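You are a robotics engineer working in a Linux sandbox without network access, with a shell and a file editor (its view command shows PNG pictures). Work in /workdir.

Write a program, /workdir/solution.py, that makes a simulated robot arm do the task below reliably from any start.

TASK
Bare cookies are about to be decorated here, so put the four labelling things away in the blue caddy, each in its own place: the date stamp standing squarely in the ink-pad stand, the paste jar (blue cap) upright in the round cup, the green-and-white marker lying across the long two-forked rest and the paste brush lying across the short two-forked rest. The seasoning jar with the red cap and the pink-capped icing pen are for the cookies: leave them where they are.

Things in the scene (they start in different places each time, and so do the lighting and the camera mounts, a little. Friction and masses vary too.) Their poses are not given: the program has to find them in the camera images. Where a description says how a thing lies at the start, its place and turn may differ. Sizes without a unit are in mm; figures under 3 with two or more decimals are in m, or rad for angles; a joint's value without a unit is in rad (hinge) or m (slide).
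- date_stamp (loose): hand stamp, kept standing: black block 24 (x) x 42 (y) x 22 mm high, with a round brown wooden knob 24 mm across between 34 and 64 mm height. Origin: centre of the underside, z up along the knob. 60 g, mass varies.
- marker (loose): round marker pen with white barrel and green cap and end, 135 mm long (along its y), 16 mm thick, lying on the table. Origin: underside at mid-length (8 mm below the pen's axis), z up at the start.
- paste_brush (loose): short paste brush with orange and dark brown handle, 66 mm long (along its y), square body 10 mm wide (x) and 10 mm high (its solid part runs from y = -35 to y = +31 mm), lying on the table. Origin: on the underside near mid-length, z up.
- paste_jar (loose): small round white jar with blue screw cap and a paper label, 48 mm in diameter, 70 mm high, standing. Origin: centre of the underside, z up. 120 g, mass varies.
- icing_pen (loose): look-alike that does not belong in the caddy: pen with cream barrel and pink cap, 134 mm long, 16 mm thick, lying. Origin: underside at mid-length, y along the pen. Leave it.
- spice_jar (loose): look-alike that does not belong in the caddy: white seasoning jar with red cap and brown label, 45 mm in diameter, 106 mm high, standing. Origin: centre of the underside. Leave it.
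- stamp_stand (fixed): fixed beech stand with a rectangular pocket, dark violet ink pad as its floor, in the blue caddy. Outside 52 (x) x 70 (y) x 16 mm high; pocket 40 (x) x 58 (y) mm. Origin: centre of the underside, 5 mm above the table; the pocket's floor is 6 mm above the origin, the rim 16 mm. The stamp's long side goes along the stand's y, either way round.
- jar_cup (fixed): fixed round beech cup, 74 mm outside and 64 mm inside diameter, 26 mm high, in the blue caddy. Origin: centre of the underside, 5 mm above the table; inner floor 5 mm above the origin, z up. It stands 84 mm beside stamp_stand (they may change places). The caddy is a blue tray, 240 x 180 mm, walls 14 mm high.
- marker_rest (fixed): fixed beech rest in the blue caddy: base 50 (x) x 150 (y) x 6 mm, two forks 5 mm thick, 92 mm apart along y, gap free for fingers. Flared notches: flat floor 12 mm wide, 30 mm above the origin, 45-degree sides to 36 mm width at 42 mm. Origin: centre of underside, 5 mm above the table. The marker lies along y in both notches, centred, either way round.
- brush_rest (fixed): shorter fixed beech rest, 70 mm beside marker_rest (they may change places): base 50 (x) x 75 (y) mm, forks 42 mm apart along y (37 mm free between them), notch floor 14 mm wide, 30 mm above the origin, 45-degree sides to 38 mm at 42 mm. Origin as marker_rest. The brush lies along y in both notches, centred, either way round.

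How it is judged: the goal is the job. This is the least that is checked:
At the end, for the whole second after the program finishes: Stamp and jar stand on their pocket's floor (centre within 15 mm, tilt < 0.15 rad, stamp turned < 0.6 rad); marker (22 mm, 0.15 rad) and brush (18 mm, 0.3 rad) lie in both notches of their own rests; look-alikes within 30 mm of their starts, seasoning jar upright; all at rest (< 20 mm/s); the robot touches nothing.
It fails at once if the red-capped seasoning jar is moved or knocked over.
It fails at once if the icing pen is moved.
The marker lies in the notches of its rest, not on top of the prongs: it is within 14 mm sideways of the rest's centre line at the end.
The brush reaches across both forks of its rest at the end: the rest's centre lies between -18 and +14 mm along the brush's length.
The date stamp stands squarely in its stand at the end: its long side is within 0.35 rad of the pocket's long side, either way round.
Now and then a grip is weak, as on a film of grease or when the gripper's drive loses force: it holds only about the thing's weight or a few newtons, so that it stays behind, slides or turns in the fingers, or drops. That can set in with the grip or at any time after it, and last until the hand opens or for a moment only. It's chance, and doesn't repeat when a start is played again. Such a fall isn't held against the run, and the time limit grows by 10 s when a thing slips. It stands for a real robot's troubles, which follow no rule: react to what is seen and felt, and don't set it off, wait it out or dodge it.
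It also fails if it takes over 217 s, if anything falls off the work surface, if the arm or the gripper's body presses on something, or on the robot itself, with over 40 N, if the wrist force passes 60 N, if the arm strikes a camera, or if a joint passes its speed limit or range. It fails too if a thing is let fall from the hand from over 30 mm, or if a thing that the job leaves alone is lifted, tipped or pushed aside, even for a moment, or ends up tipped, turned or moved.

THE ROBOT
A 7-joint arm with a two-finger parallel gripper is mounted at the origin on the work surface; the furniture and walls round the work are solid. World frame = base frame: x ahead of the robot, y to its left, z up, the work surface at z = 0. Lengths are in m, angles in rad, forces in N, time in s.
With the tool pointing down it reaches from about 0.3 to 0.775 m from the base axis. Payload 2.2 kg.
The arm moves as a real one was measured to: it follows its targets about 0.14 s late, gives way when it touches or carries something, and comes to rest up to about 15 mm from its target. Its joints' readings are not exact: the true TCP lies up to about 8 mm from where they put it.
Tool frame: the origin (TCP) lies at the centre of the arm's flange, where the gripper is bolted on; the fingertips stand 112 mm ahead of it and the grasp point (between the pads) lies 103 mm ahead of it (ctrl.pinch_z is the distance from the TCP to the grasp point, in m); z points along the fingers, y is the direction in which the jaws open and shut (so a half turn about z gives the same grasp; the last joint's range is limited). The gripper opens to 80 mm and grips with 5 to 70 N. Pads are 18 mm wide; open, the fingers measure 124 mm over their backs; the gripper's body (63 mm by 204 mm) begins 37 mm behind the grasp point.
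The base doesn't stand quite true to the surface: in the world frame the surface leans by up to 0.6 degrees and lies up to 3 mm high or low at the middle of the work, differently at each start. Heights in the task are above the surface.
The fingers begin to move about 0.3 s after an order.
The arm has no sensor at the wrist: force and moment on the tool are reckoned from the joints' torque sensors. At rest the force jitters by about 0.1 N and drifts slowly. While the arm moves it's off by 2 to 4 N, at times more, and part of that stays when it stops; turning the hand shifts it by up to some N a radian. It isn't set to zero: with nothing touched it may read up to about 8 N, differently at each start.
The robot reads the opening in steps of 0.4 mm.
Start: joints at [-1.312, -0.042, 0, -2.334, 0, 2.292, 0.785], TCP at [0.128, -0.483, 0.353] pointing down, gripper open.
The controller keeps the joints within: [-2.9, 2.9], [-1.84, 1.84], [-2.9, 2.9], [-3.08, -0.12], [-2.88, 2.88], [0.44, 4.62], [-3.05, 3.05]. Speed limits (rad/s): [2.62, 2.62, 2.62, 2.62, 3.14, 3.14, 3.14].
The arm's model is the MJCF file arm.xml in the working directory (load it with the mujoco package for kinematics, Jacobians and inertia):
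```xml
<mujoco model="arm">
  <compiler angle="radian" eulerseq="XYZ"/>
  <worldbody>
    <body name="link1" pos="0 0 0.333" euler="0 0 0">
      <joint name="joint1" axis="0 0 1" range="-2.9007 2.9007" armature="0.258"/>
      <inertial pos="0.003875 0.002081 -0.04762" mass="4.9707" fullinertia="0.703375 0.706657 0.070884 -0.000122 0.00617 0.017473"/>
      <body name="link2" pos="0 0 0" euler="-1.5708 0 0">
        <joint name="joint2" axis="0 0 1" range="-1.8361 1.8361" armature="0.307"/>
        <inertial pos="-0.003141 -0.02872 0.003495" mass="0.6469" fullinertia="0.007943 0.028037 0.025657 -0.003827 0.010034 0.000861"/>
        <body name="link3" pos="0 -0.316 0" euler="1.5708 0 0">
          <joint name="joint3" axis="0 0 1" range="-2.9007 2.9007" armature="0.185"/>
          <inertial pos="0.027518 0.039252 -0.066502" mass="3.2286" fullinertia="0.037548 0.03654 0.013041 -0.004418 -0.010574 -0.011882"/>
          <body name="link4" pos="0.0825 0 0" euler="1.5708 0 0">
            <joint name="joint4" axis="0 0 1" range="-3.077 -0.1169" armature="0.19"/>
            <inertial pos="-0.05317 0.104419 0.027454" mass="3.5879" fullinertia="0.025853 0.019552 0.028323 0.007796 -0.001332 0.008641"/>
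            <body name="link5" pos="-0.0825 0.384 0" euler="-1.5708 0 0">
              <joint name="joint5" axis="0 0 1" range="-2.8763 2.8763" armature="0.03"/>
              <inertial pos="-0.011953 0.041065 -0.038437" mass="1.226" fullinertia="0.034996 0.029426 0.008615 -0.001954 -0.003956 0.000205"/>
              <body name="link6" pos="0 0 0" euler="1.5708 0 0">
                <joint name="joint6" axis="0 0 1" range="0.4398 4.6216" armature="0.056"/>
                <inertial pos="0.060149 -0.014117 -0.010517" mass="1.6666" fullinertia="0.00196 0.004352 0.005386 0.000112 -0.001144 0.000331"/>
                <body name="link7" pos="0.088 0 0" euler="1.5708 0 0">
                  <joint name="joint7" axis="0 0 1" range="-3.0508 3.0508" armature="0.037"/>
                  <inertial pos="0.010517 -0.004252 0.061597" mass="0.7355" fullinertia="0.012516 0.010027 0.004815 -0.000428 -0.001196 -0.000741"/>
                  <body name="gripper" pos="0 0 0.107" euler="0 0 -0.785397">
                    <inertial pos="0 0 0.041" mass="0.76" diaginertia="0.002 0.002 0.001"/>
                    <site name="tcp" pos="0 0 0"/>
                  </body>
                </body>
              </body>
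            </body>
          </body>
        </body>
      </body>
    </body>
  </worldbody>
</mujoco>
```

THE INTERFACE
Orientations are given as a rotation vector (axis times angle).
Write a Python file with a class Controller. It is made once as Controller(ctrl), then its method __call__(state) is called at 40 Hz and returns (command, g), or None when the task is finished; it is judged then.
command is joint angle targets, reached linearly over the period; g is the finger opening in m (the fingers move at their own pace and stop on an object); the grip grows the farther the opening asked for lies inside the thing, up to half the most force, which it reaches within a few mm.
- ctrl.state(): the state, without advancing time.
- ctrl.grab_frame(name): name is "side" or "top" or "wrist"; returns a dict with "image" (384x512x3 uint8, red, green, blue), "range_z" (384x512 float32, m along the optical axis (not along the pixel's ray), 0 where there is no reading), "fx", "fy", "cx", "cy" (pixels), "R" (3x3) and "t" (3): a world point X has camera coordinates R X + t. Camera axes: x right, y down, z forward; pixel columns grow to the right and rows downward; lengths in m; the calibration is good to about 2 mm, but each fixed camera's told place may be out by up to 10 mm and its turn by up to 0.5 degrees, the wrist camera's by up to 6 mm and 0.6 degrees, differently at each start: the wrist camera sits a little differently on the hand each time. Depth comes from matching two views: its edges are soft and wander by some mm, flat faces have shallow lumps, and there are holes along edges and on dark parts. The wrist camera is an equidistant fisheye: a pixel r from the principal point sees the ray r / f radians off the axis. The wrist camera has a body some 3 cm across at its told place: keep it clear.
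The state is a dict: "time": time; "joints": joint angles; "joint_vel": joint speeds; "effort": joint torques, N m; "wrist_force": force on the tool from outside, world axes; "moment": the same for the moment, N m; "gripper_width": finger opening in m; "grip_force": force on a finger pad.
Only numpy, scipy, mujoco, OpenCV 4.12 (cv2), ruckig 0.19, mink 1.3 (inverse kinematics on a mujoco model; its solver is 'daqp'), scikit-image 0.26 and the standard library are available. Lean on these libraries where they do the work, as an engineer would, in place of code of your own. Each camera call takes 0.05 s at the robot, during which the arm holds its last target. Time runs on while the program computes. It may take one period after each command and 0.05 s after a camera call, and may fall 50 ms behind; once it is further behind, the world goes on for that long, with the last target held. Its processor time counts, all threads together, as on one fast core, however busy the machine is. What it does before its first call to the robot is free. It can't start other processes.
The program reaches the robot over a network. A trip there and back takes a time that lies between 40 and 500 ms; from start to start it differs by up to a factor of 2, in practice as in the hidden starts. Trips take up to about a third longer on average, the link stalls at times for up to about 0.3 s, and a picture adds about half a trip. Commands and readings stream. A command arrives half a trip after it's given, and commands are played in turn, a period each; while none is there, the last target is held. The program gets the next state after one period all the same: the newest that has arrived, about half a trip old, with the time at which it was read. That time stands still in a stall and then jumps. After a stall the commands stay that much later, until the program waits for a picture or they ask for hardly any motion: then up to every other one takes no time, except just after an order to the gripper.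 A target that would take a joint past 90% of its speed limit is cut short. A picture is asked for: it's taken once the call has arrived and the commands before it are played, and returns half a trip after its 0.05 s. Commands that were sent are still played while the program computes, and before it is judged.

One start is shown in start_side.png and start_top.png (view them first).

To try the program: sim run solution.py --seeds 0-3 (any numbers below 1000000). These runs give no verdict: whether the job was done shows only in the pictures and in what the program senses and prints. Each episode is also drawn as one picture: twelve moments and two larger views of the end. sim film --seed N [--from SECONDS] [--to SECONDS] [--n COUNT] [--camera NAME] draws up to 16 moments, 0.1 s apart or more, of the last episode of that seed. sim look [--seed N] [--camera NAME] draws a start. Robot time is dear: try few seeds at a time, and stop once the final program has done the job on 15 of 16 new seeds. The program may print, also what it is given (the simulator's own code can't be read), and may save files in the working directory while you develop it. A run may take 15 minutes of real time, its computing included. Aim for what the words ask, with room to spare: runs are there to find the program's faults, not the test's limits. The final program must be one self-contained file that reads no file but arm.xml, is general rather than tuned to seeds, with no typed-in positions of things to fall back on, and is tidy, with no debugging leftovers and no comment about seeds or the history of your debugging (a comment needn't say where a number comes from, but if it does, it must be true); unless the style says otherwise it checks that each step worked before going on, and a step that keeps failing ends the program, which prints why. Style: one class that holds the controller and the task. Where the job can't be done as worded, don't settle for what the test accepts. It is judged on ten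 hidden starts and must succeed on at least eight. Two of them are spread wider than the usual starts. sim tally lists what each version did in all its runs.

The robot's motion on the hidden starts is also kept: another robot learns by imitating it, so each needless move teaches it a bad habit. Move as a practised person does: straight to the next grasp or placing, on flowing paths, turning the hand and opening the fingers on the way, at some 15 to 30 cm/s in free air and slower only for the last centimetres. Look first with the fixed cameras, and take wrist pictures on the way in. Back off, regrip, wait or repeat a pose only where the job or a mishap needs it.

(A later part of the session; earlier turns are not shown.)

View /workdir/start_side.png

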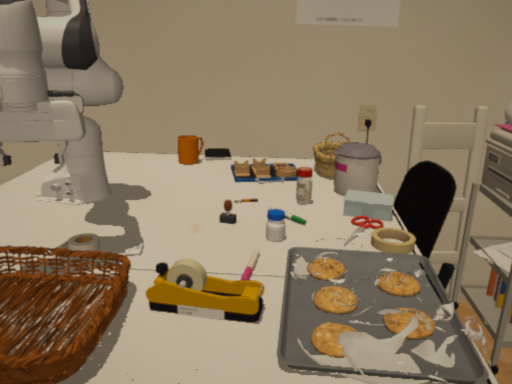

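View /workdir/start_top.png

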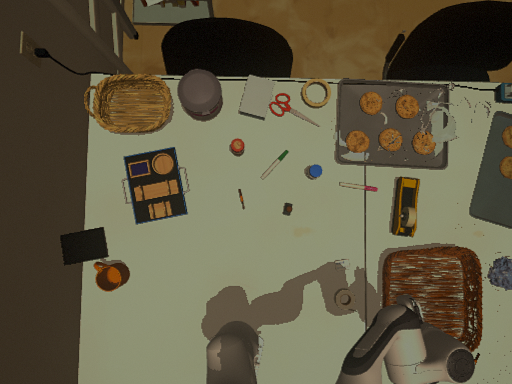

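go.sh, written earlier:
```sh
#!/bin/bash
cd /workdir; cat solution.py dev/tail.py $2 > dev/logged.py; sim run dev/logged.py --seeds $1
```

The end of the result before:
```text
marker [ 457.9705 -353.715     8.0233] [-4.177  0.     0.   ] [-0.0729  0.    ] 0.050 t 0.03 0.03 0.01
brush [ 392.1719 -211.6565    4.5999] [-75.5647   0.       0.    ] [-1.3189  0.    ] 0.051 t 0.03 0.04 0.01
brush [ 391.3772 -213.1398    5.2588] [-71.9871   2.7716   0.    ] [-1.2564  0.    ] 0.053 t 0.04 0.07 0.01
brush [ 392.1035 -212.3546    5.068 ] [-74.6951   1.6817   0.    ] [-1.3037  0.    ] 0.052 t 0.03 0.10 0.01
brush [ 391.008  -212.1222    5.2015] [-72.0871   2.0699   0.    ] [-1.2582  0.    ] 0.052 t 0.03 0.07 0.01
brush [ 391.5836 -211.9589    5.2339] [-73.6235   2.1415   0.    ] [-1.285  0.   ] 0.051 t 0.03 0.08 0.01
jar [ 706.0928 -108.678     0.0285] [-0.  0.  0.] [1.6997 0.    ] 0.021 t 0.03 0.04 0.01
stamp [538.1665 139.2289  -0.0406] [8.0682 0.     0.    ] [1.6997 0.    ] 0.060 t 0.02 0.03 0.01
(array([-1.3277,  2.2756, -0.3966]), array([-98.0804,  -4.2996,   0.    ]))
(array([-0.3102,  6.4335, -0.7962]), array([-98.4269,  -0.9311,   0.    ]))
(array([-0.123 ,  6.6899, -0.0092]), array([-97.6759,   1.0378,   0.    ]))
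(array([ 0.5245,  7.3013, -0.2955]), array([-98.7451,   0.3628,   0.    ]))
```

```bash
cd /workdir; cat > dev/t3.py <<'E'
from replay import *
c,F,fr,log=load('4b4ff6'); rows=[]
for i in (5,6,7,12,13,18,19):
    T=at(c,F,i); t=T['brush'];v=c.wrist_view()
    if i==12: c.see_caddy(v); c.see_in_hand(t,v); p=(S.to_world(t.in_hand[0],v.hand),v.hand[1]@t.in_hand[1])
    else: p=c.locate(t,v,t.pose) if i<12 else c.align_surface(t,v.points[~c.on_caddy(v)],t.pose,True,v.hand)
    L=S.to_local(v.points,p); k=np.hypot(L[:,1],L[:,2])<.009; w=v.tints['warm'][k]
    C=np.c_[w*255,w*120,w*0].astype(np.uint8)
    rows.append([scat(L[k],C,a,((-50,50),(-10,10)),9) for a in ((0,1),(0,2))])
cv2.imwrite('pics/a.png',tile(rows))
E
python dev/t3.py
```

View /workdir/pics/a.png

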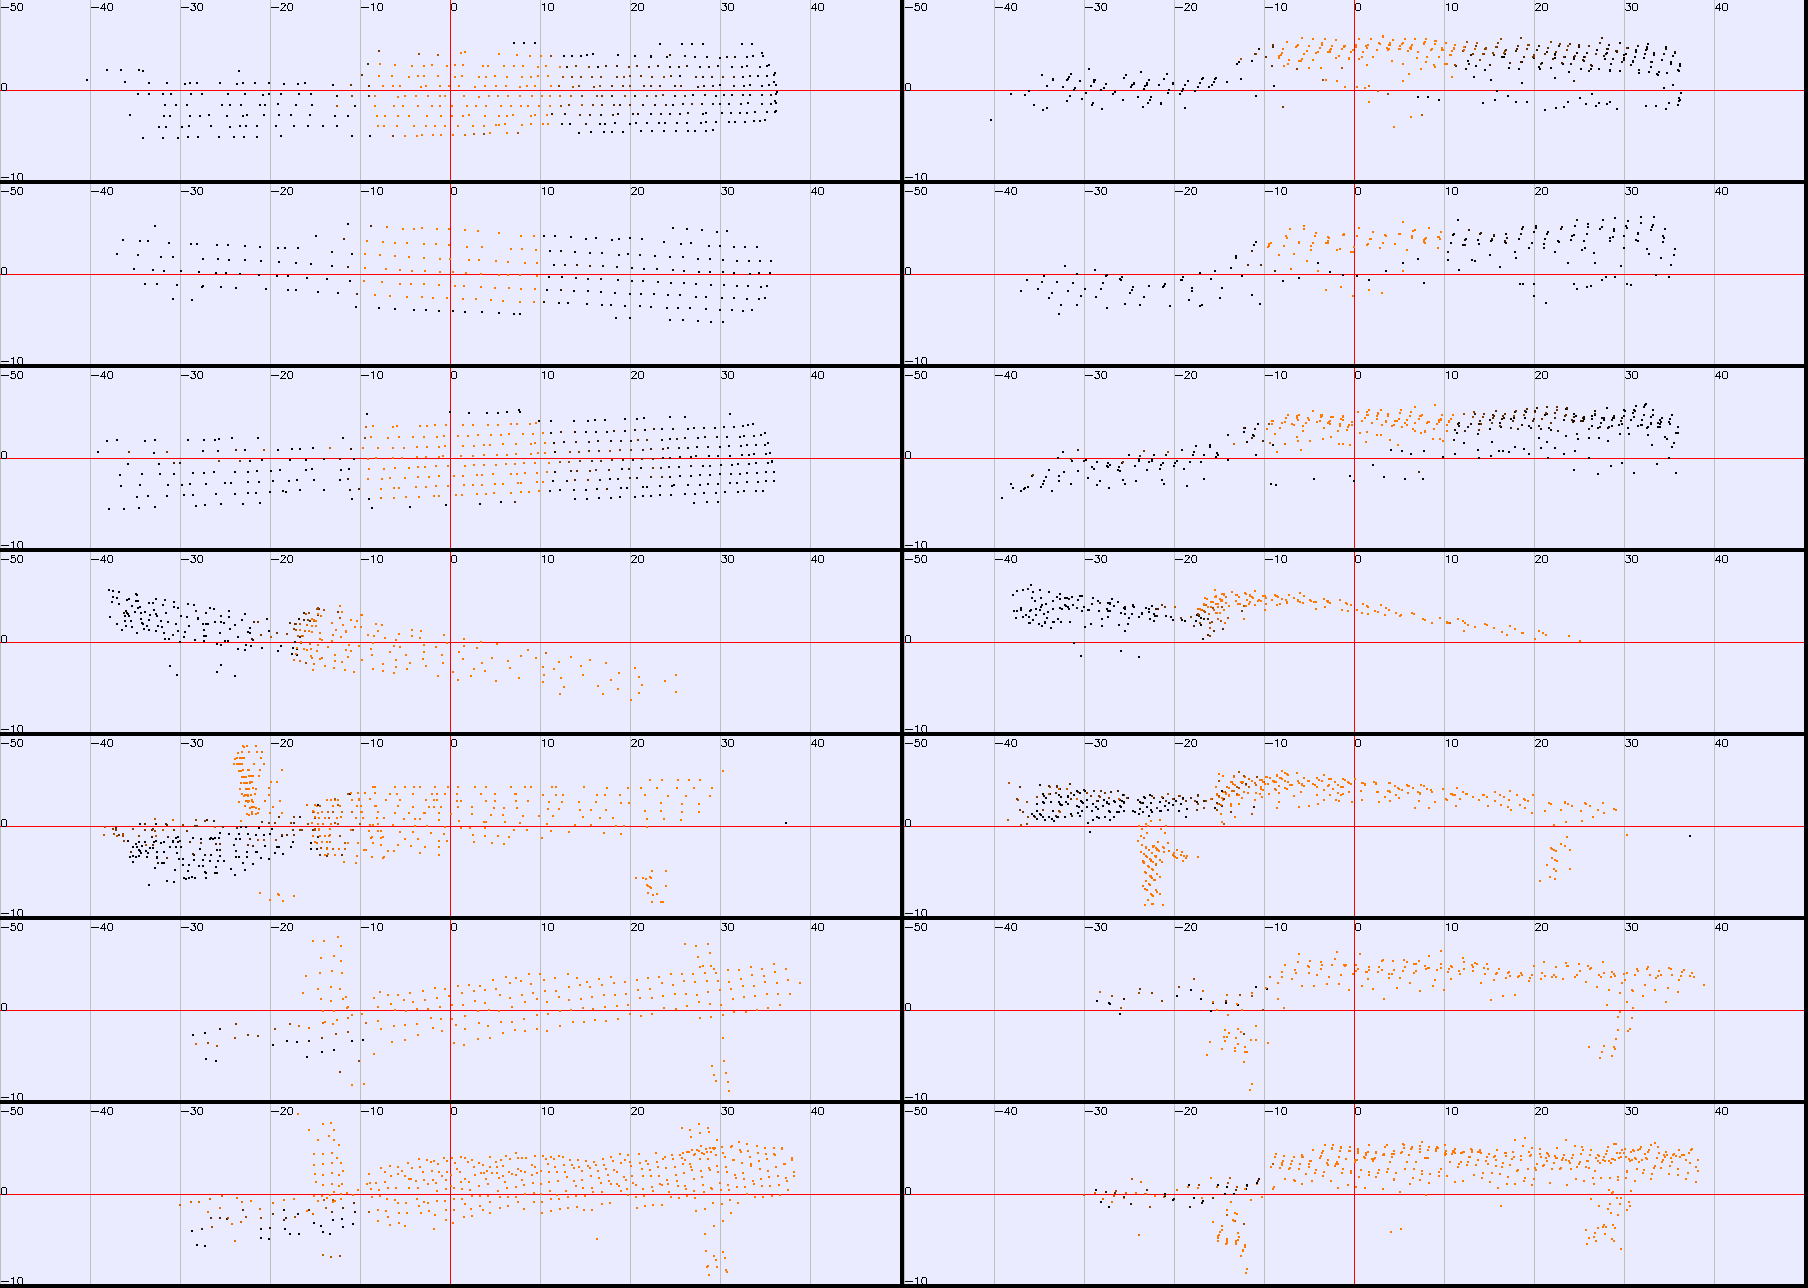

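```bash
cd /workdir; python - <<'E'
import sys; sys.path.insert(0,'dev'); from ed import Ed
r=Ed()
r.between('def make_thing(name','def make_things','''def make_thing(name, parts, surface=None, **facts):
    """`parts` are (tint, shape); the first one's tint marks the thing out, around `anchor`.

    `surface` is the portion that shows cleanly in depth, `area` and `mark_area` are what the thing
    and its first part cover from above, `rest` is the origin's height on the table, `grip` the
    place on the axis to hold it by, and `slides` are the shifts from there that its seat allows.
    """
    shape = union(*(part for _, part in parts))
    return SimpleNamespace(name=name, parts=parts, shape=shape, surface=surface or shape,
                           skin=skin(shape, [0.072] * 3, 0.003), pose=None, in_hand=None,
                           disturbed=False, attempts=0, **facts)


''')
r('''("warm", rod(0, -8, 13, 4.8)),
                             ("sticklike", union(rod(0, 13, 37.5, 4.8), rod(0, -37.5, -8, 4.2)))],
                   anchor=(0.002, 0, 0),''','''("warm", rod(0, -9, 11, 4.8)),
                             ("sticklike", union(rod(0, 11, 36.5, 4.8), rod(0, -36.5, -9, 4)))],
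                   surface=rod(0, -14, 36.5, 4.8, 3),
                   anchor=(0.001, 0, 0),''')
r('length=0.075','length=0.073')
for t in (', top=0.008',', top=0.005',', top=0.064',', top=0.070'): r(t,'')
r('shape=shape, wood=wood,','shape=shape, surface=shape, wood=wood,')
r('own = points[abs(body.shape(to_local','own = points[abs(body.surface(to_local')
r('lambda p: body.shape(to_local(own','lambda p: body.surface(to_local(own')
r('gaps = abs(body.shape(to_local(points','gaps = abs(body.surface(to_local(points')
r('agreement = np.sum(abs(thing.shape(','agreement = np.sum(abs(thing.surface(')
r('''        return self.align_surface(thing, rest.points[rest.points[:, 2] > 0.003], pose,
                                  tilting=thing.disturbed, viewer=view.hand)
''','''        points = rest.points[rest.points[:, 2] > 0.003]
        guesses = [pose, (pose[0], pose[1] @ turn(np.pi))] if thing.name == "brush" else [pose]
        fits = [self.align_surface(thing, points, guess, thing.disturbed, view.hand) for guess in guesses]
        return max(filter(None, fits), default=None,
                   key=lambda fit: np.sum(abs(thing.surface(to_local(points, fit))) < 0.001))
''')
r('''        thing.in_hand = (to_local(pose[0], view.hand), view.hand[1].T @ pose[1])
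        return True
''','''        self.note_hold(thing, pose, view.hand)
        return True

    @staticmethod
    def note_hold(thing, pose, hand):
        """Record a thing's pose in the hand, where the pads have centred it and lined up its axis."""
        position, frame = to_local(pose[0], hand), hand[1].T @ pose[1]
        axis = frame[:, thing.axis]
        squared = Rotation.align_vectors(axis * (1, 0, 1), axis)[0].as_matrix()
        thing.in_hand = (position * (1, 0, 1), squared @ frame)
''')
r.between('        hand = hand_frame(self.measured_pose())','        self.held = thing','''        self.note_hold(thing, pose, hand_frame(self.measured_pose()))
''')
E
export OMP_NUM_THREADS=1 OPENBLAS_NUM_THREADS=1; python dev/t2.py; python dev/t3.py; dev/go.sh 23-25
```

```text
marker [ 457.9705 -353.715     8.0233] [-4.177  0.     0.   ] [-0.0729  0.    ] 0.050 t 0.02 0.02 0.01
brush [ 391.8833 -211.7324    4.603 ] [-74.4054   0.       0.    ] [-1.2986  0.    ] 0.051 t 0.03 0.04 0.01
brush [ 391.8868 -212.9867    4.5938] [-73.919    0.4335   0.    ] [-1.2901  0.    ] 0.052 t 0.03 0.05 0.01
brush [ 392.0296 -212.3811    4.842 ] [-74.4673   0.7366   0.    ] [-1.2997  0.    ] 0.052 t 0.02 0.09 0.01
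brush [ 391.4539 -212.0091    4.5947] [-73.6117   0.2865   0.    ] [-1.2848  0.    ] 0.051 t 0.03 0.07 0.01
brush [ 391.8077 -211.9072    4.8697] [-74.4405   0.9528  -0.    ] [-1.2992  0.    ] 0.051 t 0.03 0.09 0.01
jar [ 706.0928 -108.678     0.0285] [-0.  0.  0.] [1.6997 0.    ] 0.021 t 0.02 0.03 0.01
stamp [538.1665 139.2289  -0.0406] [8.0682 0.     0.    ] [1.6997 0.    ] 0.060 t 0.03 0.03 0.01
(array([-0.9824,  3.3133, -0.5356]), array([-94.3318,   0.0047,   0.    ]))
(array([-1.6293,  5.4875, -0.5333]), array([-94.7849,   0.166 ,   0.    ]))
(array([-1.1112,  5.7939, -0.018 ]), array([-94.8263,   1.0576,   0.    ]))
(array([-0.6035,  6.2013, -0.1996]), array([-95.3476,   1.0527,   0.    ]))
seed 23: ran (40.01 s, 0.98 s of it while the program computed)
  peaks (forces smoothed over 0.04 s; joint_speed as a share of its limit): {'wrist_N': 4.26, 'joint_speed': 0.54}
  printed:
      3.7 s     shift [ 3.5  6.  -0.4] track [ 0.4  0.1 -0.1] floor 7.4
      3.7 s     grasp brush [ 514.  -203.8   10.3] yaw/pitch [37.6  0. ] dyaw -0 room 22 open 34
      5.2 s     grip w 9.2 F 35 track [ 0.6 -0.2  0.2] dF 0.1
      8.5 s     shift [-4.7  4.3  0.2] track [ 0.5 -1.3  0.4] floor 4.0
      8.5 s     in hand [ 1.7 -0.   5.8] change [ 2.   0.  -0.1] rot [ 0.  -0.7  0. ]
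      8.5 s     place brush yaw/pitch [79.6  0. ] dyaw 1 room 9
     10.3 s     seat brush [ 0.5 -1.8 -0.5] ypr [90.3  0.8  0. ] track [ 0.8 -1.3  0.7] dF 0.6
     10.3 s  the brush is in its place
     12.7 s     shift [ 4.7 -0.3  0.1] track [ 0.3  0.6 -0.1] floor 6.3
     12.7 s     grasp marker [577.6  43.5  10.4] yaw/pitch [153.1   0. ] dyaw -1 room 12 open 40
     14.5 s     grip w 14.3 F 35 track [0.5 0.7 0.2] dF 0.6
     16.8 s     shift [-4.4 -0.5 -0. ] track [ 0.5 -1.6 -0.1] floor 4.6
     16.8 s     in hand [-11.5  -0.    2. ] change [ 0.4  0.  -0.5] rot [ 0.  -1.3  0. ]
     16.8 s     place marker yaw/pitch [79.7  0. ] dyaw 0 room 11
     18.6 s     seat marker [-1.1 -0.5 -0.5] ypr [-89.6  -0.4   0. ] track [-0.1 -0.5  0.2] dF 0.5
     18.6 s  the marker is in its place
     22.1 s     shift [ 7.8 -7.4  0.1] track [1.3 1.6 0. ] floor 7.8
     22.1 s     grasp stamp [ 440.  -338.3   49.1] yaw/pitch [79.7  0. ] dyaw 0 room 100 open 56
     23.8 s     grip w 21.6 F 35 track [1.8 1.5 0.1] dF 0.4
     27.0 s     shift [-7.2  7.1  0.1] track [ 0.4 -1.3  0.1] floor 5.6
     27.0 s     in hand [-1.3  0.  49.2] change [0.5 0.  0.1] rot [-0.  -0.5  0.6]
     27.0 s     place stamp yaw/pitch [167.4   0. ] dyaw 1 room 100
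     28.9 s     seat stamp [ 1.3 -1.5 -0.3] ypr [-89.6  -0.5   0.6] track [ 0.7 -1.3 -0. ] dF 0.3
     28.9 s  the stamp is in its place
     31.1 s     shift [5.2 3.8 0.1] track [ 0.3  1.  -0.5] floor 7.4
     31.1 s     grasp jar [589.9 -77.5  43.1] yaw/pitch [167.4   0. ] dyaw 0 room 58 open 80
     32.8 s     grip w 46.5 F 35 track [ 0.2 -0.6 -0.1] dF -0.8
     35.4 s     shift [-5.3 -3.5 -0.2] track [ 0.5 -1.5 -0.6] floor 5.6
     35.4 s     in hand [-0.4 -0.  42.7] change [-0.8 -0.  -0.2] rot [ 0.  -2.4 -0. ]
     35.4 s     place jar yaw/pitch [167.4  -2.3] dyaw 0 room 15
     37.3 s     seat jar [ 1.8 -0.7  0.2] ypr [10.3 -2.  -0.2] track [ 0.4 -1.  -0.4] dF 1.4
     37.3 s  the jar is in its place
    Done: all four things are in their places.
    log 983db9 mount [-1.2  0.4 -6. ]
seed 24: ran (41.76 s, 0.91 s of it while the program computed)
  peaks (forces smoothed over 0.04 s; joint_speed as a share of its limit): {'wrist_N': 4.41, 'joint_speed': 0.36}
  printed:
      3.6 s     shift [ 13.4 -11.1  -0. ] track [ 0.6  0.3 -0.2] floor 2.5
      3.6 s     grasp marker [ 499.6 -331.5   10.3] yaw/pitch [47.5  0. ] dyaw 1 room 37 open 40
      5.3 s     grip w 14.6 F 35 track [ 1.6  1.6 -0. ] dF 1.2
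      8.8 s     shift [-3.9  2.9  0.1] track [ 0.4 -1.6 -0.5] floor 8.5
      8.8 s     in hand [-3.8 -0.   1.9] change [-1.6  0.  -0.4] rot [ 0.  -0.9  0. ]
      8.8 s     place marker yaw/pitch [91.2  0. ] dyaw 1 room 13
     10.7 s     seat marker [-0.3 -1.3 -0.4] ypr [90.   0.8  0. ] track [ 0.4 -1.4 -0.3] dF 1.2
     10.7 s  the marker is in its place
     14.1 s     shift [ 4.6 -3.1 -0.3] track [1.5 1.4 0.3] floor 2.0
     14.1 s     grasp brush [ 432.  -251.9   10.3] yaw/pitch [36.6  0. ] dyaw -1 room 100 open 34
     15.8 s     grip w 9.2 F 35 track [1.8 1.4 0.5] dF -0.5
     19.1 s     shift [-4.8  4.1  0.1] track [ 0.5 -1.6 -0.1] floor 7.5
     19.1 s     in hand [-4.3  0.   6.3] change [-2.   0.   0.3] rot [ 0.1 -0.9  0. ]
     19.1 s     place brush yaw/pitch [91.2  0. ] dyaw 0 room 6
     20.9 s     seat brush [ 0.2 -1.6 -0.5] ypr [-87.1   0.4  -0. ] track [ 0.9 -1.6  0.1] dF 0.1
     20.9 s  the brush is in its place
     23.9 s     shift [ 6.2 -6.3 -0.2] track [ 0.4  1.  -0.3] floor 4.9
     23.9 s     grasp stamp [567.7 -86.2  48.8] yaw/pitch [91.2  0. ] dyaw 0 room 26 open 56
     25.6 s     grip w 21.2 F 35 track [ 0.6  0.9 -0. ] dF 0.1
     28.5 s     shift [-5.9  4.1 -0. ] track [ 0.  -2.  -1.3] floor 10.2
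     28.5 s     in hand [-0.2 -0.  49.4] change [0.7 0.  0.4] rot [-0.   0.8 -1.2]
     28.5 s     place stamp yaw/pitch [64.6  0. ] dyaw -1 room 19
     30.5 s     seat stamp [ 0.8 -1.2 -0.6] ypr [-89.8   1.4   1.1] track [ 0.3 -1.9 -1. ] dF 1.8
     30.5 s  the stamp is in its place
     33.1 s     shift [-0.4 -1.4  0.1] track [ 0.4  0.7 -0.8] floor 6.2
     33.1 s     grasp jar [616.7 -11.2  43.1] yaw/pitch [64.6  0. ] dyaw 0 room 70 open 80
     34.9 s     grip w 46.5 F 35 track [ 0.2  0.7 -0.3] dF 1.0
     37.1 s     shift [-0.4  1.3 -0.1] track [ 0.3 -1.5 -0.6] floor 9.2
     37.1 s     in hand [-1.  -0.  43.1] change [-0.3 -0.   0.3] rot [ 0.  -0.3 -0. ]
     37.1 s     place jar yaw/pitch [64.6  0. ] dyaw 0 room 12
     39.0 s     seat jar [ 0.4 -1.1 -0.2] ypr [-1.3  0.2  0.2] track [ 0.3 -1.7 -0.7] dF 2.7
     39.0 s  the jar is in its place
    Done: all four things are in their places.
    log 1fd1e8 mount [ 4.  -4.2  1.4]
seed 25: ran (41.73 s, 1.07 s of it while the program computed)
  peaks (forces smoothed over 0.04 s; joint_speed as a share of its limit): {'wrist_N': 3.97, 'joint_speed': 0.54}
  printed:
      3.8 s     shift [13.2  1.1 -0.4] track [ 0.7  0.3 -0. ] floor 5.7
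      3.8 s     grasp brush [ 465.1 -321.4   10.3] yaw/pitch [58.3  0. ] dyaw 0 room 13 open 22
      5.3 s     grip w 9.2 F 35 track [0.9 0.2 0.1] dF 0.8
      9.1 s     shift [-2.5  9.1  0.1] track [ 0.4 -1.5 -0.1] floor 3.9
      9.1 s     in hand [ 0.4 -0.   6.1] change [1.1 0.  0.2] rot [ 0.  -0.9  0. ]
      9.1 s     place brush yaw/pitch [87.2  0. ] dyaw 0 room 10
     11.1 s     seat brush [ 0.9 -2.1 -0.6] ypr [89.6  0.5  0. ] track [ 0.9 -1.5  0.1] dF -0.2
     11.1 s  the brush is in its place
     13.5 s     shift [0.8 0.8 0.1] track [0.9 1.2 0.5] floor 3.9
     13.5 s     grasp marker [448.3  34.8  10.4] yaw/pitch [84.8  0. ] dyaw 0 room 22 open 40
     15.1 s     grip w 14.6 F 35 track [1.  0.4 0.9] dF 0.9
     17.5 s     shift [-0.9  0.4  0. ] track [ 0.6 -1.5  0.2] floor 4.0
     17.5 s     in hand [-2.2 -0.   3.3] change [-1.7  0.   0.1] rot [ 0.  -0.8  0. ]
     17.5 s     place marker yaw/pitch [87.1  0. ] dyaw -0 room 17
     19.6 s     seat marker [ 0.5 -1.3 -0.6] ypr [-89.5  -0.4   0. ] track [ 0.7 -1.3  0.5] dF -0.2
     19.6 s  the marker is in its place
     22.8 s     shift [ 0.3 -7.4 -0. ] track [ 0.3  1.  -0.7] floor 4.8
     22.8 s     grasp jar [ 626.  -153.9   43. ] yaw/pitch [87.1  0. ] dyaw 0 room 72 open 80
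     24.6 s     grip w 46.5 F 35 track [ 0.5  1.1 -0.3] dF -1.2
     27.8 s     shift [ 0.1  5.1 -0. ] track [ 0.4 -1.7 -0.9] floor 4.0
     27.8 s     in hand [-2.1 -0.  42.8] change [-1.   0.   0.1] rot [ 0.  -1.3 -0. ]
     27.8 s     place jar yaw/pitch [87.1  0. ] dyaw 0 room 39
     29.7 s     seat jar [ 1.  -1.3 -0.2] ypr [ 2.8  0.1 -0.8] track [ 0.7 -1.8 -0.6] dF 2.8
     29.7 s  the jar is in its place
     32.4 s     shift [ 4.7 -1.6 -0.2] track [ 0.   1.  -0.5] floor 4.2
     32.4 s     grasp stamp [584.2   1.3  48.8] yaw/pitch [57.1  0. ] dyaw -0 room 30 open 56
     34.1 s     grip w 21.2 F 35 track [ 0.2  0.7 -0.1] dF 0.1
     36.7 s     shift [-3.9  1.8 -0.1] track [ 0.7 -1.6 -0.2] floor 3.9
     36.7 s     in hand [-0.7  0.  49.2] change [0.  0.  0.3] rot [0.  0.8 1.5]
     36.7 s     place stamp yaw/pitch [-22.2   0. ] dyaw 2 room 16
     38.8 s     seat stamp [ 0.6 -1.3 -0.3] ypr [-89.3   0.    0.7] track [ 0.2 -1.7 -0.6] dF 1.0
     38.8 s  the stamp is in its place
    Done: all four things are in their places.
    log a98b5f mount [-3.  -3.4 -1.9]
seed 23 drawn, picture: /workdir/pics/film_12_23.png
seed 24 drawn, picture: /workdir/pics/film_12_24.png
seed 25 drawn, picture: /workdir/pics/film_12_25.png
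3 run
```

View /workdir/pics/film_12_25.png

```bash
cd /workdir; python dev/show.py 983db9
```

View /workdir/pics/a.png

View /workdir/pics/b.png

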